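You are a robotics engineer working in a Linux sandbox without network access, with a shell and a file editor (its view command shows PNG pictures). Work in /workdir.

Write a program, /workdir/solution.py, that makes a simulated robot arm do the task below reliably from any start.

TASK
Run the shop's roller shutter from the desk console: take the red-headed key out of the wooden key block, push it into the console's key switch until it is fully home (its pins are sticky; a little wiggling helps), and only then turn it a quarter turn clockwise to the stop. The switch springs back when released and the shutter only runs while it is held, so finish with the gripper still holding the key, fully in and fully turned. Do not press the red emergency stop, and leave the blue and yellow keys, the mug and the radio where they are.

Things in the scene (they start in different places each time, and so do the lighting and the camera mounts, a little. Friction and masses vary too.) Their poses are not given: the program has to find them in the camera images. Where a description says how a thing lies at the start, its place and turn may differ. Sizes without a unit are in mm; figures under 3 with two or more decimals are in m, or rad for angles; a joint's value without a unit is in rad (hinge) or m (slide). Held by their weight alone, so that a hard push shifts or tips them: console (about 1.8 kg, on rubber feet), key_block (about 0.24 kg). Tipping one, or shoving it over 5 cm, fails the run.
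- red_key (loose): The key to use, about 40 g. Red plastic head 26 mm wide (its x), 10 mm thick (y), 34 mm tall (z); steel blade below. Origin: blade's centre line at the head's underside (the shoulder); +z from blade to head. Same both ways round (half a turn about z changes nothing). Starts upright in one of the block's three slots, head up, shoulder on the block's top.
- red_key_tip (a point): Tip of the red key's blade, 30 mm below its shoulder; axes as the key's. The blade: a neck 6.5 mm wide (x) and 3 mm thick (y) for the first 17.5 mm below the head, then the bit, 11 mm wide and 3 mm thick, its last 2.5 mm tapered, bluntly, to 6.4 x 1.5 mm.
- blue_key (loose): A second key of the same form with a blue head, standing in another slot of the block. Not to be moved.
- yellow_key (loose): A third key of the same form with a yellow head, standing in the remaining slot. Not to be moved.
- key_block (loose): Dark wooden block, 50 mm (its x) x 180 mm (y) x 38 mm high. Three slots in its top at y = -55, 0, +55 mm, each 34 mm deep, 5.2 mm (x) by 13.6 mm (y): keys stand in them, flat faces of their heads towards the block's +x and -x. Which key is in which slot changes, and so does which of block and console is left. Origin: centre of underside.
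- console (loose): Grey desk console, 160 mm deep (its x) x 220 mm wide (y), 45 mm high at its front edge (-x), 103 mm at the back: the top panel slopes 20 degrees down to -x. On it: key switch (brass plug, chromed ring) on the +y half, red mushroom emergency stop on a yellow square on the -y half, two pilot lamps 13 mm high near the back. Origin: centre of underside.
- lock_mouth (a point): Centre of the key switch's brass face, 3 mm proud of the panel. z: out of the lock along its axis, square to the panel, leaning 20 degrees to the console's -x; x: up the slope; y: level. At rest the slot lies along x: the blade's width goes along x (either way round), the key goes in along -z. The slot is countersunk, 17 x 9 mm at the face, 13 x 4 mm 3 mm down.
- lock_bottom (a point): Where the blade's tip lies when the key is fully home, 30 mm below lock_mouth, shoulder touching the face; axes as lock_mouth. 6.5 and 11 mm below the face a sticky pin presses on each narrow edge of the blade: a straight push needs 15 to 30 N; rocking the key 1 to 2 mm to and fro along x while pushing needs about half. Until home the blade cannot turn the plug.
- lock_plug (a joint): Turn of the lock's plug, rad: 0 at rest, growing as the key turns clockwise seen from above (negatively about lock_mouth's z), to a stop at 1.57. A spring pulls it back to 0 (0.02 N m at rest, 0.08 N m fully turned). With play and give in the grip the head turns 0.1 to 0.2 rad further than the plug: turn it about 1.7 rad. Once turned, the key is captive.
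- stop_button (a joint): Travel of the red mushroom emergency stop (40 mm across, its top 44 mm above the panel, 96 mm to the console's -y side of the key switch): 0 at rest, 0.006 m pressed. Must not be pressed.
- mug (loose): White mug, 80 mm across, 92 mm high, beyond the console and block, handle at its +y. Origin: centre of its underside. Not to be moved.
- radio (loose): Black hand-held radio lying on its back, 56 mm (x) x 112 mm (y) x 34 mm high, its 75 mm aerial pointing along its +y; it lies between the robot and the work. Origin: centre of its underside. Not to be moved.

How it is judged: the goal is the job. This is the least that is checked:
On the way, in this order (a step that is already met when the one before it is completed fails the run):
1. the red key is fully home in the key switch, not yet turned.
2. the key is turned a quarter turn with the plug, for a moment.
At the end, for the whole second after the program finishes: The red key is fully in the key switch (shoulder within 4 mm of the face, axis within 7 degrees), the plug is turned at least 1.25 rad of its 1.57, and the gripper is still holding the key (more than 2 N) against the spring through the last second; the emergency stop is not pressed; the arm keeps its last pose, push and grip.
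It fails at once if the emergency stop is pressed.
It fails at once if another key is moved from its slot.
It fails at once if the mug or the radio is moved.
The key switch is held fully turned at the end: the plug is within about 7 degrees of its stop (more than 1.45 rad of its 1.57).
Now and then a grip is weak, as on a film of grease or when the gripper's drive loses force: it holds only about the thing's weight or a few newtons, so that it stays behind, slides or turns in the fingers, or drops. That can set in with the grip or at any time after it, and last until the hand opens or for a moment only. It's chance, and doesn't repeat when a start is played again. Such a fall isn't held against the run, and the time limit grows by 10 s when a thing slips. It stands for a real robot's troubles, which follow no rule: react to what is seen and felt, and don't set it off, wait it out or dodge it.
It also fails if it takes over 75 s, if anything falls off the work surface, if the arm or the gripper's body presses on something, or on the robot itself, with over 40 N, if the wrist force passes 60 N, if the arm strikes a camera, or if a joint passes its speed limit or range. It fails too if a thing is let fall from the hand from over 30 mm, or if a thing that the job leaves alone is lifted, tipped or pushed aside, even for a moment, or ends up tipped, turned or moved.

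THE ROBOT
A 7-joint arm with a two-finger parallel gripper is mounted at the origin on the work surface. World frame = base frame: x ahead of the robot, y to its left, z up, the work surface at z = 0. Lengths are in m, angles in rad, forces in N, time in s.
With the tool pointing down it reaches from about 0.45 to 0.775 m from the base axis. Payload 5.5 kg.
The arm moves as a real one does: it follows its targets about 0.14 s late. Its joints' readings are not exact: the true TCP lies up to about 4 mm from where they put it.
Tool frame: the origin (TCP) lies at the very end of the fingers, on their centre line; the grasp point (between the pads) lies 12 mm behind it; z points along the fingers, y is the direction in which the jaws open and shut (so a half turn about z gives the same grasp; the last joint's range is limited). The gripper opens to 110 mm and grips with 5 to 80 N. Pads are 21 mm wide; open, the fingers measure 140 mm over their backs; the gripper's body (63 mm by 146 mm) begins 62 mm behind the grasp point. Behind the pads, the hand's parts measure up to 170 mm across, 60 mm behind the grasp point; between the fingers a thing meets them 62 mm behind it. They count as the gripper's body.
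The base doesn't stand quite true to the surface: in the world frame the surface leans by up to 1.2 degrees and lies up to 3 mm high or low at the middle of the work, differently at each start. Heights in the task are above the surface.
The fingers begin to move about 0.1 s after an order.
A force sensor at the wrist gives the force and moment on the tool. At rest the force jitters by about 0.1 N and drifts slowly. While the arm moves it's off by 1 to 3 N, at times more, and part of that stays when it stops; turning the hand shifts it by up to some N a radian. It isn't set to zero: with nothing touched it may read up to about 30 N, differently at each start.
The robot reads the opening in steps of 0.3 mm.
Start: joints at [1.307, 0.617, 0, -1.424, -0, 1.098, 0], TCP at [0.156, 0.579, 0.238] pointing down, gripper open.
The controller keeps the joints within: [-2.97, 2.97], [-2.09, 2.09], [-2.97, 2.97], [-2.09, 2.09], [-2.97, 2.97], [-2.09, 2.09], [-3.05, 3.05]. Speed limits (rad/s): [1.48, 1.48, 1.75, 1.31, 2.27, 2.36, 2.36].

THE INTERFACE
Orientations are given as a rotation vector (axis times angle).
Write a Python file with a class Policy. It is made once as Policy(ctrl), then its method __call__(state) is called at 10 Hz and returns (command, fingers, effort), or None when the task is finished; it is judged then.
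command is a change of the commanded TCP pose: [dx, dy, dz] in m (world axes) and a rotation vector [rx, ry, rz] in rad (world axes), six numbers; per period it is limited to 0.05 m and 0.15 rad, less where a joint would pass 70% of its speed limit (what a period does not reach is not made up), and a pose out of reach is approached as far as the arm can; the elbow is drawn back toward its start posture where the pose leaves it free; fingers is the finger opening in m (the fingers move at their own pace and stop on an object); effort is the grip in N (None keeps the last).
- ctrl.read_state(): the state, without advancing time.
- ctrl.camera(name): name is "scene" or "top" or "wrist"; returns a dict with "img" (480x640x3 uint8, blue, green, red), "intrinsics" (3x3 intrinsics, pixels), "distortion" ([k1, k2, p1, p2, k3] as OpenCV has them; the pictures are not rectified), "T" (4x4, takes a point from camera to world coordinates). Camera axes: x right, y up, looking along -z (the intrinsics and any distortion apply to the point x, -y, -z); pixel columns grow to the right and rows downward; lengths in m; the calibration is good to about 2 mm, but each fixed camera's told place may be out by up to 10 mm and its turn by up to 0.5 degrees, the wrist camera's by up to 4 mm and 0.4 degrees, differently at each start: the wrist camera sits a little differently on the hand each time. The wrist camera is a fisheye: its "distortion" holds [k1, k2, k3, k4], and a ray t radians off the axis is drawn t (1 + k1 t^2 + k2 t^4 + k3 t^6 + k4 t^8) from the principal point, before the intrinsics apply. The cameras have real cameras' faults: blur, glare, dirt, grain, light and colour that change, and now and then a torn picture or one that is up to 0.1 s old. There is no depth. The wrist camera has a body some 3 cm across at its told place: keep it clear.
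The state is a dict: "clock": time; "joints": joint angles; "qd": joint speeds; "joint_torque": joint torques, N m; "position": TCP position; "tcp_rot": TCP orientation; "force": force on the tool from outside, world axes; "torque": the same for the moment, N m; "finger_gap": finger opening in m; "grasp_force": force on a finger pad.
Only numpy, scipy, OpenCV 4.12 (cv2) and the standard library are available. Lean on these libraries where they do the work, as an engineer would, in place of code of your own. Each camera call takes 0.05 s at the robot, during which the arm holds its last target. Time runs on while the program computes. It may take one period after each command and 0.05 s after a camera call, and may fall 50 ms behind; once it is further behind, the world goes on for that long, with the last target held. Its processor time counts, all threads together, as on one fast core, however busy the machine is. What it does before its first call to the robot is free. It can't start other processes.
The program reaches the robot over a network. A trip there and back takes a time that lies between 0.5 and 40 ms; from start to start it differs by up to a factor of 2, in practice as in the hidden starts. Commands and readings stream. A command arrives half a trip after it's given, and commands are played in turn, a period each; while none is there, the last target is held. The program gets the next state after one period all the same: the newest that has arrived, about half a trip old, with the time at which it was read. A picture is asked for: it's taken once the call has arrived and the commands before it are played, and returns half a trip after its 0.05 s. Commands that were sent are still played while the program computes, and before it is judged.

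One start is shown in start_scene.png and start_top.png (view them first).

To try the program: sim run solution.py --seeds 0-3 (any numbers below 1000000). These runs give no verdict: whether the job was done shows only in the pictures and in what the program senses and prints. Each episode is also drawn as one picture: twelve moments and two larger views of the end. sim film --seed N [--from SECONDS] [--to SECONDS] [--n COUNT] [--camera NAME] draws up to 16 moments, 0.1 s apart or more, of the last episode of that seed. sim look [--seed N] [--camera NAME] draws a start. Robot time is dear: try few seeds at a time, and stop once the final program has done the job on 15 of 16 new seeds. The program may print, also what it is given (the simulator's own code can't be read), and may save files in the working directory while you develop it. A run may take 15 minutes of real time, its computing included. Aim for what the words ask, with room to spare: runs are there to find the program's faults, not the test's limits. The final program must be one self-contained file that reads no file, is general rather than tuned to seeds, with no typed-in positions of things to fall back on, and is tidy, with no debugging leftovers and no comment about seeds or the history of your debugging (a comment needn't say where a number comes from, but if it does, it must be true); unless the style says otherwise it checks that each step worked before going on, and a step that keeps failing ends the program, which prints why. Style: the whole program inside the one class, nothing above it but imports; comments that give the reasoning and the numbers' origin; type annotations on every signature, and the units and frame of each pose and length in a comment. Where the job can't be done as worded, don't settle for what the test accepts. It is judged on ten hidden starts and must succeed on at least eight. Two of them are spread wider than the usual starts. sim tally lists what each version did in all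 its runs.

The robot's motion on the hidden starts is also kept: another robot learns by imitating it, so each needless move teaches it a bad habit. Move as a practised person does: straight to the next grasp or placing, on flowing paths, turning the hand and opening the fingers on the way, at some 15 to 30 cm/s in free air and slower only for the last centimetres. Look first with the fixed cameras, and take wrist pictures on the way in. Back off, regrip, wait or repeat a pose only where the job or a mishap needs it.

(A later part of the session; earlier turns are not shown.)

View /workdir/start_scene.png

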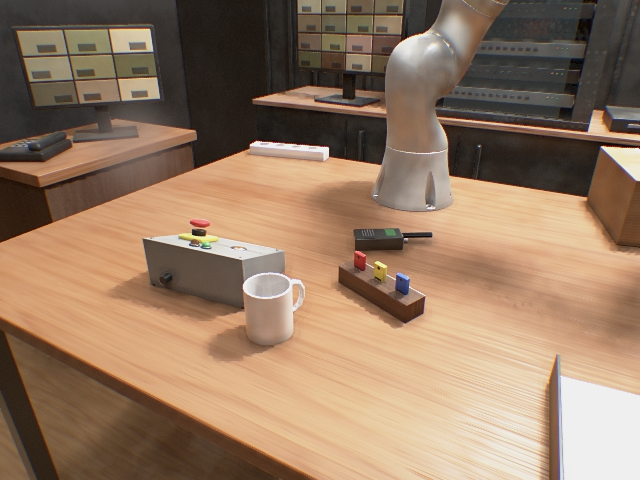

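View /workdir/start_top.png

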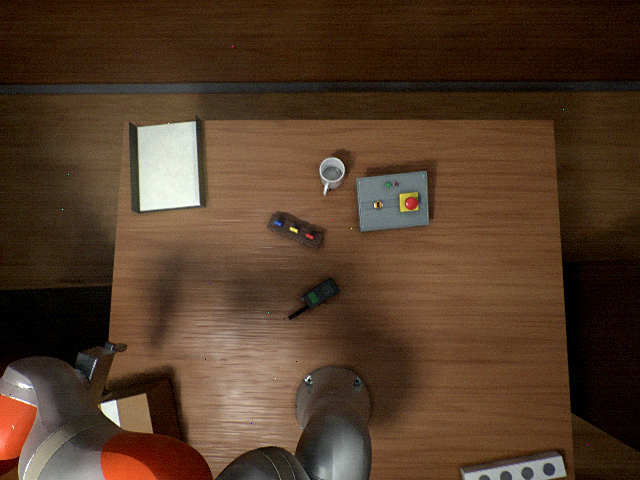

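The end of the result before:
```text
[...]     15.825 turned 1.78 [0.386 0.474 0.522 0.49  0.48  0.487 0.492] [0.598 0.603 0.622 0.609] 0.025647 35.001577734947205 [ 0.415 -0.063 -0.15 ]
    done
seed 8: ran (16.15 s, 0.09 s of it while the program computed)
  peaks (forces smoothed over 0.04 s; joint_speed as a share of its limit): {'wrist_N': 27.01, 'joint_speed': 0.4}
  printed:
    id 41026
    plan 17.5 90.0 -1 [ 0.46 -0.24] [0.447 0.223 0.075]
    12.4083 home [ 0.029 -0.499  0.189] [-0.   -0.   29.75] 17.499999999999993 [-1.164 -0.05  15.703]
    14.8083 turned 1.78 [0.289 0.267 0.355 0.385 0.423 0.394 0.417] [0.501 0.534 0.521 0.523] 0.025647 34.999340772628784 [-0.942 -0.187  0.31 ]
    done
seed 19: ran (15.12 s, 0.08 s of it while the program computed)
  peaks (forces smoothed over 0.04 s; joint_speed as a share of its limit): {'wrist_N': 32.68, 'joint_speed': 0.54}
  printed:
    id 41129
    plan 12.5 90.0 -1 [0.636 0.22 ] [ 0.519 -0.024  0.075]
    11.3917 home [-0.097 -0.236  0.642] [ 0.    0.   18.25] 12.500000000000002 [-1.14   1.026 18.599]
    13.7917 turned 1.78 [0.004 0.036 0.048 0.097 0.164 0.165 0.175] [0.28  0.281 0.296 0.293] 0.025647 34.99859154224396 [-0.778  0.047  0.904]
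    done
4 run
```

```bash
cd /workdir && python3 show.py 41026 8.5 12.6; cp a.png b.png; python3 show.py 41129 7 12
```

View /workdir/a.png

View /workdir/b.png

```text
8.53 _carry/_follow cmd [ -0.1  -4.6 100.6] at [ 13.7 -41.7 113.1] 0.02 F [ 2.4  2.9  9.6] M [ 66.5  37.2 -19.6] g 26.0 17.0 q4 -2.08
8.62 _carry/_follow cmd [-0.0 -0.3 91.6] at [  6.5 -25.1 110.4] 0.00 F [  2.7   2.4  11.7] M [ 62.1  45.1 -23.0] g 26.0 17.0 q4 -2.08
8.72 _carry/_follow cmd [-0.0  0.0 90.0] at [  1.9 -12.5 105.2] 0.00 F [ 2.8  2.7  9.7] M [ 63.8  44.1 -21.8] g 26.0 17.0 q4 -2.08
8.82 _work_lock/_close_in cmd [ 0.1 -0.7 73.9] at [ 0.6 -6.7 90.5] 0.02 F [ 3.1  2.2  7.9] M [ 68.8  38.8 -21.1] g 26.0 17.0 q4 -2.07
9.03 _work_lock/_close_in cmd [ 0.1 -0.2 64.9] at [ 0.2 -2.5 83.3] 0.02 F [  3.9   0.3  10.3] M [ 54.9  37.1 -20.6] g 26.0 17.0 q4 -2.06
9.12 _work_lock/_close_in cmd [ 0.0 -0.0 56.5] at [ 0.3 -1.6 78.8] 0.02 F [ 4.1 -0.6 10.6] M [ 56.3  38.0 -20.7] g 26.0 17.0 q4 -2.06
9.22 _work_lock/_close_in cmd [-0.0  0.0 48.0] at [ 0.0 -0.5 70.8] 0.01 F [ 3.0  1.1  9.2] M [ 58.7  39.2 -20.5] g 26.0 17.0 q4 -2.05
9.43 _work_lock/_close_in cmd [-0.0  0.0 41.3] at [-0.2  0.0 57.6] 0.00 F [ 3.2  0.8  9.3] M [ 57.5  39.8 -20.4] g 26.0 17.0 q4 -2.05
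9.53 _work_lock/_close_in cmd [-0.0  0.0 36.4] at [-0.1  0.1 52.7] 0.00 F [  2.8   1.8  10.2] M [ 58.0  39.6 -20.1] g 26.0 17.0 q4 -2.05
9.62 _work_lock/_close_in cmd [-0.0  0.0 34.0] at [-0.0  0.1 46.1] 0.00 F [ 3.8  0.5  9.4] M [ 59.2  39.5 -20.4] g 26.0 17.0 q4 -2.04
9.72 _work_lock/_push cmd [-0.0  0.0 32.4] at [  0.0   0.0  40.2] 0.00 F [ 0.0  0.0  0.0] M [ 0.0  0.0  0.0] g 26.0 17.0 q4 -2.04
9.82 _work_lock/_push cmd [ 0.0 -0.0 30.8] at [-0.0  0.0 36.1] -0.00 F [ 0.8 -0.1 -0.7] M [ 0.7  0.1 -0.3] g 26.0 17.0 q4 -2.04
9.93 _work_lock/_push cmd [  0.0   0.0  29.2] at [-0.1  0.0 33.7] -0.00 F [ 0.3  0.1 -0.6] M [-1.1  0.3 -0.4] g 26.0 17.0 q4 -2.03
10.03 _work_lock/_push cmd [  0.0   0.0  27.6] at [-0.0 -0.0 31.9] -0.00 F [ 0.1  0.0 -0.5] M [-0.6 -0.0  0.1] g 26.0 17.0 q4 -2.03
10.12 _work_lock/_push cmd [  0.0   0.0  26.0] at [-0.0  0.0 30.3] -0.00 F [ 0.1  0.3 -0.2] M [-0.7  0.1 -0.1] g 26.0 17.0 q4 -2.03
10.22 _work_lock/_push cmd [  0.0   0.0  24.4] at [-0.0  0.0 28.7] -0.00 F [ 0.2 -0.1 -0.3] M [ 0.0 -0.5 -0.0] g 26.0 17.0 q4 -2.03
10.32 _work_lock/_push cmd [  0.0   0.0  22.8] at [-0.0  0.0 27.1] -0.00 F [ 0.3 -0.1 -0.6] M [-4.4  0.3  0.2] g 26.0 17.0 q4 -2.03
10.43 _work_lock/_push cmd [ 0.0 -0.0 21.2] at [-0.0 -0.0 25.5] 0.00 F [ 0.0 -0.6  0.0] M [-25.9  -0.2  -0.4] g 26.0 17.0 q4 -2.03
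10.53 _work_lock/_push cmd [ 0.0 -0.0 19.7] at [-0.0 -0.1 23.9] -0.00 F [-1.3 -0.9  1.7] M [-37.0  27.8  -7.0] g 26.0 17.0 q4 -2.03
10.62 _work_lock/_push cmd [-0.0 -0.0 18.1] at [-0.1 -0.1 22.3] -0.00 F [-2.2 -0.9  0.1] M [-27.1  62.8 -15.1] g 26.0 17.0 q4 -2.03
10.72 _work_lock/_push cmd [-0.1 -0.1 16.5] at [-0.2 -0.2 20.7] -0.00 F [-2.5 -1.2  0.5] M [-29.8  62.6 -15.3] g 26.0 17.0 q4 -2.02
10.82 _work_lock/_push cmd [-0.1 -0.1 15.0] at [-0.2 -0.2 19.2] -0.00 F [-1.5 -0.8  1.5] M [-35.0  35.1  -9.5] g 26.0 17.0 q4 -2.02
10.93 _work_lock/_push cmd [-0.1 -0.1 13.5] at [-0.1 -0.2 17.7] 0.00 F [-0.5 -1.0  0.5] M [-31.3   2.6  -1.9] g 26.0 17.0 q4 -2.02
11.03 _work_lock/_push cmd [-0.1 -0.1 11.9] at [-0.1 -0.2 16.1] 0.00 F [ 0.2 -0.7  0.9] M [-32.3  -4.0   0.9] g 26.0 17.0 q4 -2.02
11.12 _work_lock/_push cmd [-0.1 -0.1 10.4] at [-0.1 -0.2 14.6] -0.00 F [ 0.2 -0.9  0.8] M [-28.8  -4.6   1.5] g 26.0 17.0 q4 -2.02
11.22 _work_lock/_push cmd [-0.1 -0.1  9.3] at [-0.1 -0.2 13.5] 0.00 F [ 0.2 -0.6  1.0] M [-27.1  -6.1   0.8] g 26.0 17.0 q4 -2.02
11.42 _work_lock/_push cmd [-0.1 -0.2  7.8] at [-0.1 -0.2 11.2] 0.00 F [ 1.6 -1.2  0.4] M [-36.8 -35.9   8.2] g 26.0 17.0 q4 -2.02
11.52 _work_lock/_push cmd [-0.0 -0.2  6.2] at [-0.0 -0.3 10.3] -0.00 F [ 2.0 -1.8  0.1] M [-43.3 -38.4   9.6] g 26.0 17.0 q4 -2.02
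11.62 _work_lock/_push cmd [-0.0 -0.2  4.6] at [-0.0 -0.3  8.8] 0.00 F [ 1.9 -1.6  0.1] M [-42.8 -36.1   8.8] g 26.0 17.0 q4 -2.01
11.72 _work_lock/_push cmd [ 0.0 -0.3  3.0] at [-0.0 -0.3  7.3] 0.00 F [ 0.6 -1.4 -0.2] M [-36.8 -13.2   3.1] g 26.0 17.0 q4 -2.01
11.82 _work_lock/_push cmd [ 0.0 -0.3  0.9] at [-0.1 -0.4  5.2] 0.00 F [ 0.0 -1.8  0.0] M [-34.4  -0.2  -0.8] g 26.0 17.0 q4 -2.01
12.01 _work_lock/_push cmd [ 0.0 -0.3  0.5] at [-0.1 -0.4  2.8] 0.00 F [ 0.0 -1.2 -0.1] M [-29.2   0.2  -0.5] g 26.0 17.0 q4 -2.01
12.11 _work_lock/_push cmd [ 0.0 -0.3  0.2] at [-0.1 -0.4  1.8] 0.00 F [ 0.1 -0.9 -0.3] M [-27.0  -0.4  -0.2] g 26.0 17.0 q4 -2.01
12.21 _work_lock/_push cmd [ 0.0 -0.4 -0.2] at [-0.0 -0.4  0.9] 0.00 F [ 0.0 -0.9 -0.3] M [-24.0   0.2  -0.3] g 26.0 17.0 q4 -2.01
12.31 _work_lock/_push cmd [ 0.0 -0.4 -0.5] at [-0.0 -0.4  0.5] -0.00 F [ 0.1 -0.5  4.7] M [-43.4   5.5  -1.3] g 26.0 17.0 q4 -2.01
12.41 work_lock/_turn/_twist cmd [-0.0 -0.4 -0.4] at [ 0.0 -0.5  0.2] 0.00 F [-1.2 -0.0 15.7] M [-90.5  32.6  -8.7] g 26.0 17.0 q4 -2.01
12.51 work_lock/_turn/_twist cmd [-0.0 -0.4 -0.3] at [ 0.0 -0.6 -0.0] 0.00 F [-2.2  0.9 24.9] M [-130.5   53.3  -12.2] g 25.6 35.0 q4 -2.01
t 0.00 q 0.83 [-0.3 -0.5  0.2] [-0.0  0.0 -0.1]
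t 4.24 q 0.82 [-0.4 -0.5  0.2] [-0.0 -0.0 -0.1]
t 4.24 q 0.68 [ 462.5 -231.9    2.7] [-13.7   0.2  -0.1]
t 4.63 q 0.71 [ 462.6 -231.8    3.1] [-13.8   0.4   0.1]
t 8.82 q 0.71 [ 445.1  224.8   78.4] [ 10.4 -20.1  -0.4]
t 9.22 q 0.74 [ 445.2  224.7   78.4] [ 10.5 -20.0  -0.4]
7.08 _carry/_follow cmd [  0.1   0.3  92.3] at [   6.6   27.1  113.1] 0.01 F [  2.9 -15.4  13.8] M [ 42.0  45.9 -25.1] g 26.0 12.0 q4 -2.02
7.17 _carry/_follow cmd [-0.0  0.0 90.0] at [   3.1   12.3  106.3] 0.00 F [  1.7 -15.4  13.9] M [ 39.3  46.1 -25.0] g 26.0 12.0 q4 -2.05
7.28 _work_lock/_close_in cmd [  2.1   5.2  78.2] at [  6.1  16.5  95.1] -0.00 F [  2.8 -15.2  10.8] M [ 44.9  45.8 -25.4] g 26.0 12.0 q4 -2.06
7.46 _work_lock/_close_in cmd [  0.7   1.6  69.3] at [  5.0  12.7  87.7] -0.00 F [  3.6 -13.0  14.2] M [ 57.0  41.2 -24.8] g 26.0 12.0 q4 -2.07
7.56 _work_lock/_close_in cmd [  0.2   0.5  60.3] at [  3.7   9.0  82.6] -0.00 F [  2.9 -13.9  12.8] M [ 51.0  43.7 -24.2] g 26.0 12.0 q4 -2.07
7.66 _work_lock/_close_in cmd [  0.1   0.2  51.2] at [  1.9   4.2  74.5] -0.00 F [  3.1 -14.7  12.7] M [ 48.0  44.3 -24.5] g 26.0 12.0 q4 -2.08
7.84 _work_lock/_close_in cmd [  0.0   0.1  43.9] at [  0.2   0.7  61.7] -0.00 F [  2.9 -14.6  13.4] M [ 49.5  44.7 -25.5] g 26.0 12.0 q4 -2.08
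7.94 _work_lock/_close_in cmd [  0.0   0.0  38.2] at [  0.2   0.4  55.9] -0.00 F [  2.5 -14.2  13.0] M [ 50.9  43.9 -24.9] g 26.0 12.0 q4 -2.08
8.04 _work_lock/_close_in cmd [  0.0   0.0  34.4] at [  0.1   0.1  48.5] 0.00 F [  3.1 -13.8  12.6] M [ 51.7  44.6 -24.4] g 26.0 12.0 q4 -2.08
8.14 _work_lock/_close_in cmd [  0.0   0.0  34.0] at [  0.1   0.1  42.0] -0.00 F [  4.1 -14.0  12.8] M [ 52.2  44.1 -25.0] g 26.0 12.0 q4 -2.07
8.24 _work_lock/_push cmd [  0.0   0.0  32.4] at [-0.0  0.0 37.1] -0.00 F [ 0.0  0.0  0.0] M [ 0.0  0.0  0.0] g 26.0 12.0 q4 -2.07
8.34 _work_lock/_push cmd [-0.0 -0.0 30.9] at [-0.1 -0.1 34.7] -0.00 F [-0.1 -0.4  1.1] M [-0.5 -0.3  0.5] g 26.0 12.0 q4 -2.07
8.44 _work_lock/_push cmd [ 0.0 -0.0 29.3] at [-0.0 -0.0 33.3] -0.00 F [ 0.3  0.1  0.9] M [-1.3 -0.0  0.3] g 26.0 12.0 q4 -2.06
8.54 _work_lock/_push cmd [ 0.0 -0.0 27.8] at [-0.1 -0.0 31.8] -0.00 F [ 0.4 -0.2  0.9] M [-0.6  0.2  0.7] g 26.0 12.0 q4 -2.06
8.64 _work_lock/_push cmd [ 0.0 -0.0 26.2] at [-0.1 -0.0 30.3] -0.00 F [ 0.2  0.2  1.0] M [-0.9 -0.3  0.8] g 26.0 12.0 q4 -2.06
8.74 _work_lock/_push cmd [ 0.0 -0.0 24.7] at [-0.0  0.0 28.7] -0.00 F [ 0.2 -0.3  1.2] M [-0.4  0.2  1.1] g 26.0 12.0 q4 -2.06
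8.84 _work_lock/_push cmd [ 0.0 -0.0 23.2] at [-0.0 -0.0 27.2] -0.00 F [ 0.2 -0.3  0.8] M [-0.8 -0.8  0.1] g 26.0 12.0 q4 -2.06
8.94 _work_lock/_push cmd [ 0.0 -0.0 21.6] at [-0.0 -0.0 25.6] -0.00 F [ 0.1 -0.1  0.8] M [-1.4 -0.5  1.3] g 26.0 12.0 q4 -2.06
9.04 _work_lock/_push cmd [ 0.0 -0.0 20.1] at [-0.0 -0.0 24.1] 0.00 F [-0.3 -0.4  1.4] M [-2.7  4.1  0.1] g 26.0 12.0 q4 -2.06
9.14 _work_lock/_push cmd [-0.0 -0.0 18.6] at [-0.1 -0.1 22.6] 0.00 F [-1.2 -0.3  2.4] M [-6.6 27.9 -3.8] g 26.0 12.0 q4 -2.06
9.24 _work_lock/_push cmd [-0.0 -0.0 17.2] at [-0.2 -0.1 21.0] -0.00 F [-1.5 -0.3  2.7] M [-6.8 28.2 -4.8] g 26.0 12.0 q4 -2.05
9.34 _work_lock/_push cmd [-0.1 -0.0 15.8] at [-0.1 -0.1 19.5] -0.00 F [-1.4 -0.1  2.4] M [-6.9 28.7 -3.9] g 26.0 12.0 q4 -2.05
9.44 _work_lock/_push cmd [-0.1 -0.0 14.3] at [-0.1 -0.1 18.1] -0.00 F [-0.7  0.2  2.3] M [-6.7 26.1 -4.3] g 26.0 12.0 q4 -2.05
9.54 _work_lock/_push cmd [-0.1 -0.0 12.9] at [-0.2 -0.1 16.6] -0.00 F [-2.3  0.2  3.0] M [-3.3 60.3 -9.8] g 26.0 17.0 q4 -2.05
9.64 _work_lock/_push cmd [-0.1 -0.0 11.3] at [-0.3 -0.1 15.2] -0.00 F [-1.2  0.2  0.6] M [ 2.4 37.8 -6.0] g 26.0 17.0 q4 -2.05
9.74 _work_lock/_push cmd [-0.2 -0.0 16.8] at [-0.4 -0.1 20.7] -0.00 F [-2.2  0.1  1.9] M [-1.2 59.1 -9.4] g 26.0 17.0 q4 -2.05
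9.93 _work_lock/_push cmd [-0.2 -0.0 15.4] at [-0.2 -0.0 18.6] -0.00 F [ 0.5 -0.1  2.2] M [-4.8  0.1 -0.2] g 26.0 17.0 q4 -2.05
10.03 _work_lock/_push cmd [-0.2 -0.0 13.8] at [-0.2  0.0 17.6] -0.00 F [-0.2 -0.1  1.1] M [-1.6 10.2 -2.1] g 26.0 17.0 q4 -2.05
10.12 _work_lock/_push cmd [-0.2 -0.0 12.4] at [-0.2 -0.0 16.3] -0.00 F [ 0.1 -0.4  2.4] M [-4.6 -2.6  0.8] g 26.0 17.0 q4 -2.04
10.22 _work_lock/_push cmd [-0.2 -0.0 10.9] at [-0.2 -0.0 14.8] -0.00 F [ 0.1 -0.3  2.4] M [-1.9 -3.5  0.8] g 26.0 17.0 q4 -2.04
10.32 _work_lock/_push cmd [-0.2 -0.1  9.7] at [-0.2  0.0 13.5] -0.00 F [ 0.5 -0.2  1.9] M [ 0.2 -6.2  1.1] g 26.0 17.0 q4 -2.04
10.51 _work_lock/_push cmd [-0.1 -0.1  8.2] at [-0.1 -0.1 11.4] 0.00 F [ 1.8 -0.8  1.7] M [-24.4 -36.5   6.9] g 26.0 17.0 q4 -2.04
10.61 _work_lock/_push cmd [-0.1 -0.1  6.7] at [-0.1 -0.1 10.5] 0.00 F [ 1.7 -1.5  1.5] M [-35.2 -37.7   6.9] g 26.0 17.0 q4 -2.04
10.71 _work_lock/_push cmd [-0.1 -0.1  5.2] at [-0.1 -0.2  9.1] -0.00 F [ 1.7 -1.4  1.5] M [-36.5 -38.5   7.4] g 26.0 17.0 q4 -2.04
10.81 _work_lock/_push cmd [-0.1 -0.1  3.6] at [-0.1 -0.2  7.6] 0.00 F [ 0.4 -0.8  0.9] M [-28.0 -17.2   4.5] g 26.0 17.0 q4 -2.04
10.91 _work_lock/_push cmd [-0.1 -0.2  1.9] at [-0.1 -0.2  5.9] -0.00 F [ 0.1 -0.7  1.3] M [-18.3  -0.2   0.7] g 26.0 17.0 q4 -2.03
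11.09 _work_lock/_push cmd [-0.1 -0.2  0.6] at [-0.1 -0.2  3.7] -0.00 F [ 0.3 -0.7  1.3] M [-13.3   0.3   0.6] g 26.0 17.0 q4 -2.03
11.19 _work_lock/_push cmd [-0.0 -0.2  0.2] at [-0.1 -0.2  2.7] -0.00 F [ 0.4 -0.5  1.4] M [-12.0  -0.5   1.0] g 26.0 17.0 q4 -2.03
11.29 _work_lock/_push cmd [-0.0 -0.2 -0.1] at [-0.1 -0.2  1.4] -0.00 F [ 0.5 -0.2  1.0] M [-9.5 -0.8  0.7] g 26.0 17.0 q4 -2.03
11.39 work_lock/_turn/_twist cmd [-0.1 -0.2 -0.0] at [-0.1 -0.2  0.6] -0.00 F [-1.1  1.0 18.6] M [-54.7  25.6  -5.7] g 26.0 17.0 q4 -2.03
11.49 work_lock/_turn/_twist cmd [-0.1 -0.1  0.2] at [-0.0 -0.3  0.4] 0.00 F [-2.8  1.6 31.6] M [-91.4  58.4 -10.4] g 25.6 35.0 q4 -2.03
11.59 work_lock/_turn/_twist cmd [-0.1 -0.1  0.3] at [-0.1 -0.3  0.3] 0.02 F [-3.2  1.5 34.6] M [-111.6   65.3   -9.3] g 25.6 35.0 q4 -2.03
11.69 work_lock/_turn/_twist cmd [-0.2 -0.1  0.5] at [-0.1 -0.2  0.4] 0.06 F [-3.8  2.0 30.1] M [-87.8  72.2 -10.9] g 25.6 35.0 q4 -2.02
11.79 work_lock/_turn/_twist cmd [-0.2 -0.1  0.6] at [-0.1 -0.3  0.5] 0.13 F [-1.3  1.2 25.1] M [-81.4  49.7  -7.6] g 25.6 35.0 q4 -2.01
11.89 work_lock/_turn/_twist cmd [-0.2 -0.1  0.7] at [-0.1 -0.4  0.6] 0.23 F [-0.6 -0.4 19.0] M [-86.5  16.2  -0.9] g 25.6 35.0 q4 -2.00
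11.99 work_lock/_turn/_twist cmd [-0.2 -0.1  0.8] at [-0.1 -0.4  0.7] 0.33 F [-0.8 -1.4 15.6] M [-82.0  13.6  -0.9] g 25.6 35.0 q4 -1.98
t 0.00 q 0.85 [-0.9 -0.8 -0.3] [-0.0  0.0  0.1]
t 3.01 q 0.84 [-1.0 -0.8 -0.2] [-0.1 -0.0  0.1]
t 3.01 q 0.71 [ 632.0  209.7    4.9] [ 8.3 -0.4  0.5]
t 3.39 q 0.65 [ 631.5  209.6    5.1] [ 8.5 -0.2  0.3]
t 7.28 q 0.75 [510.1 -34.6  76.5] [-15.1 -20.1   0.2]
t 7.66 q 0.75 [510.1 -34.5  76.7] [-15.1 -20.2   0.2]
```

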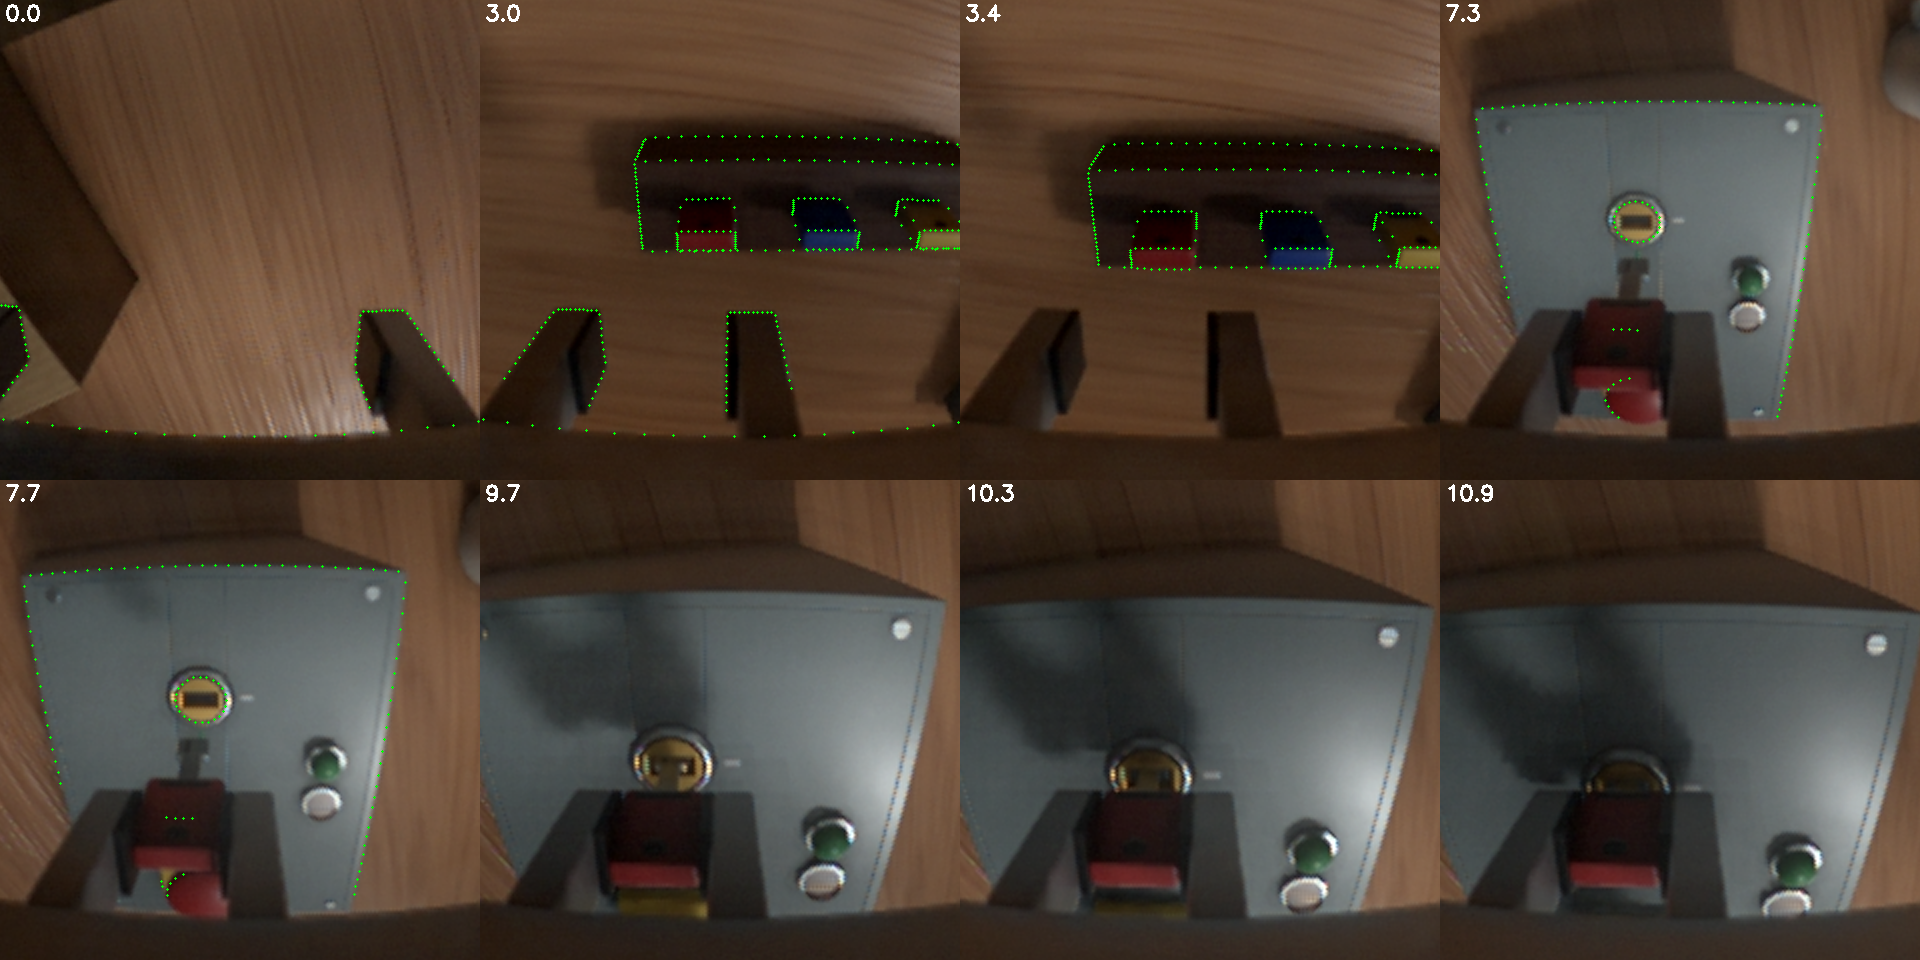

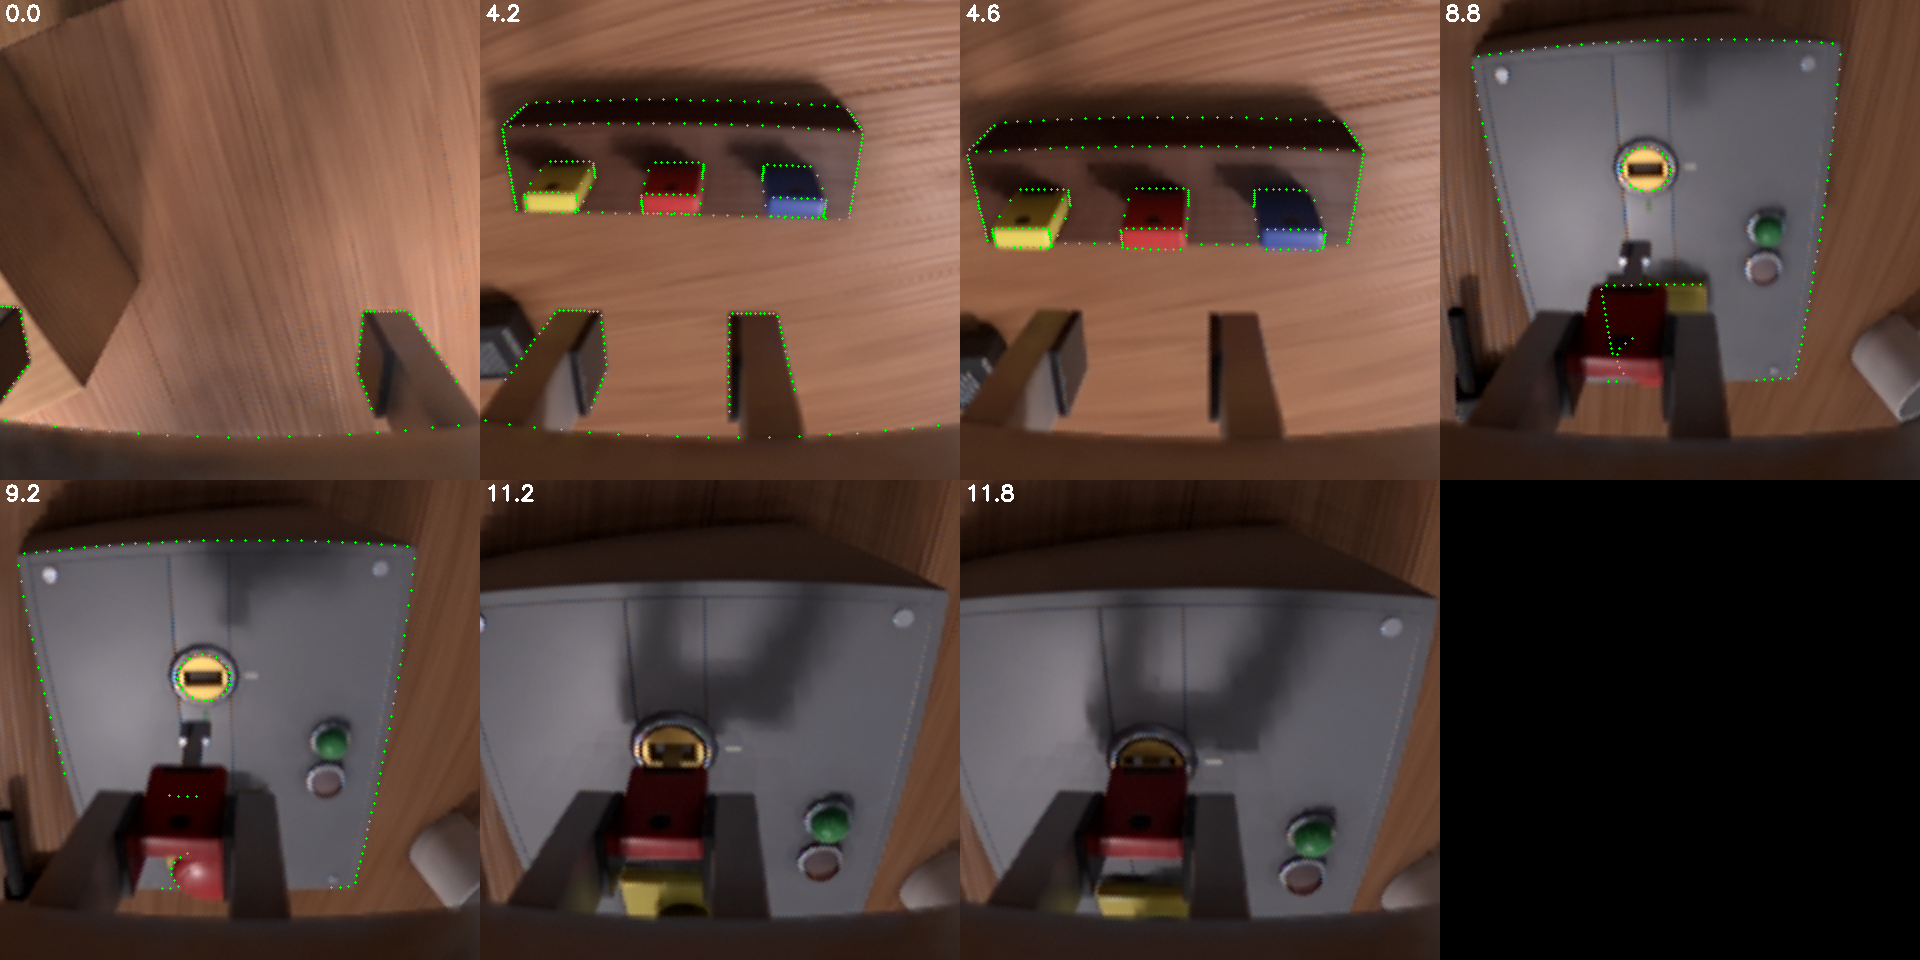

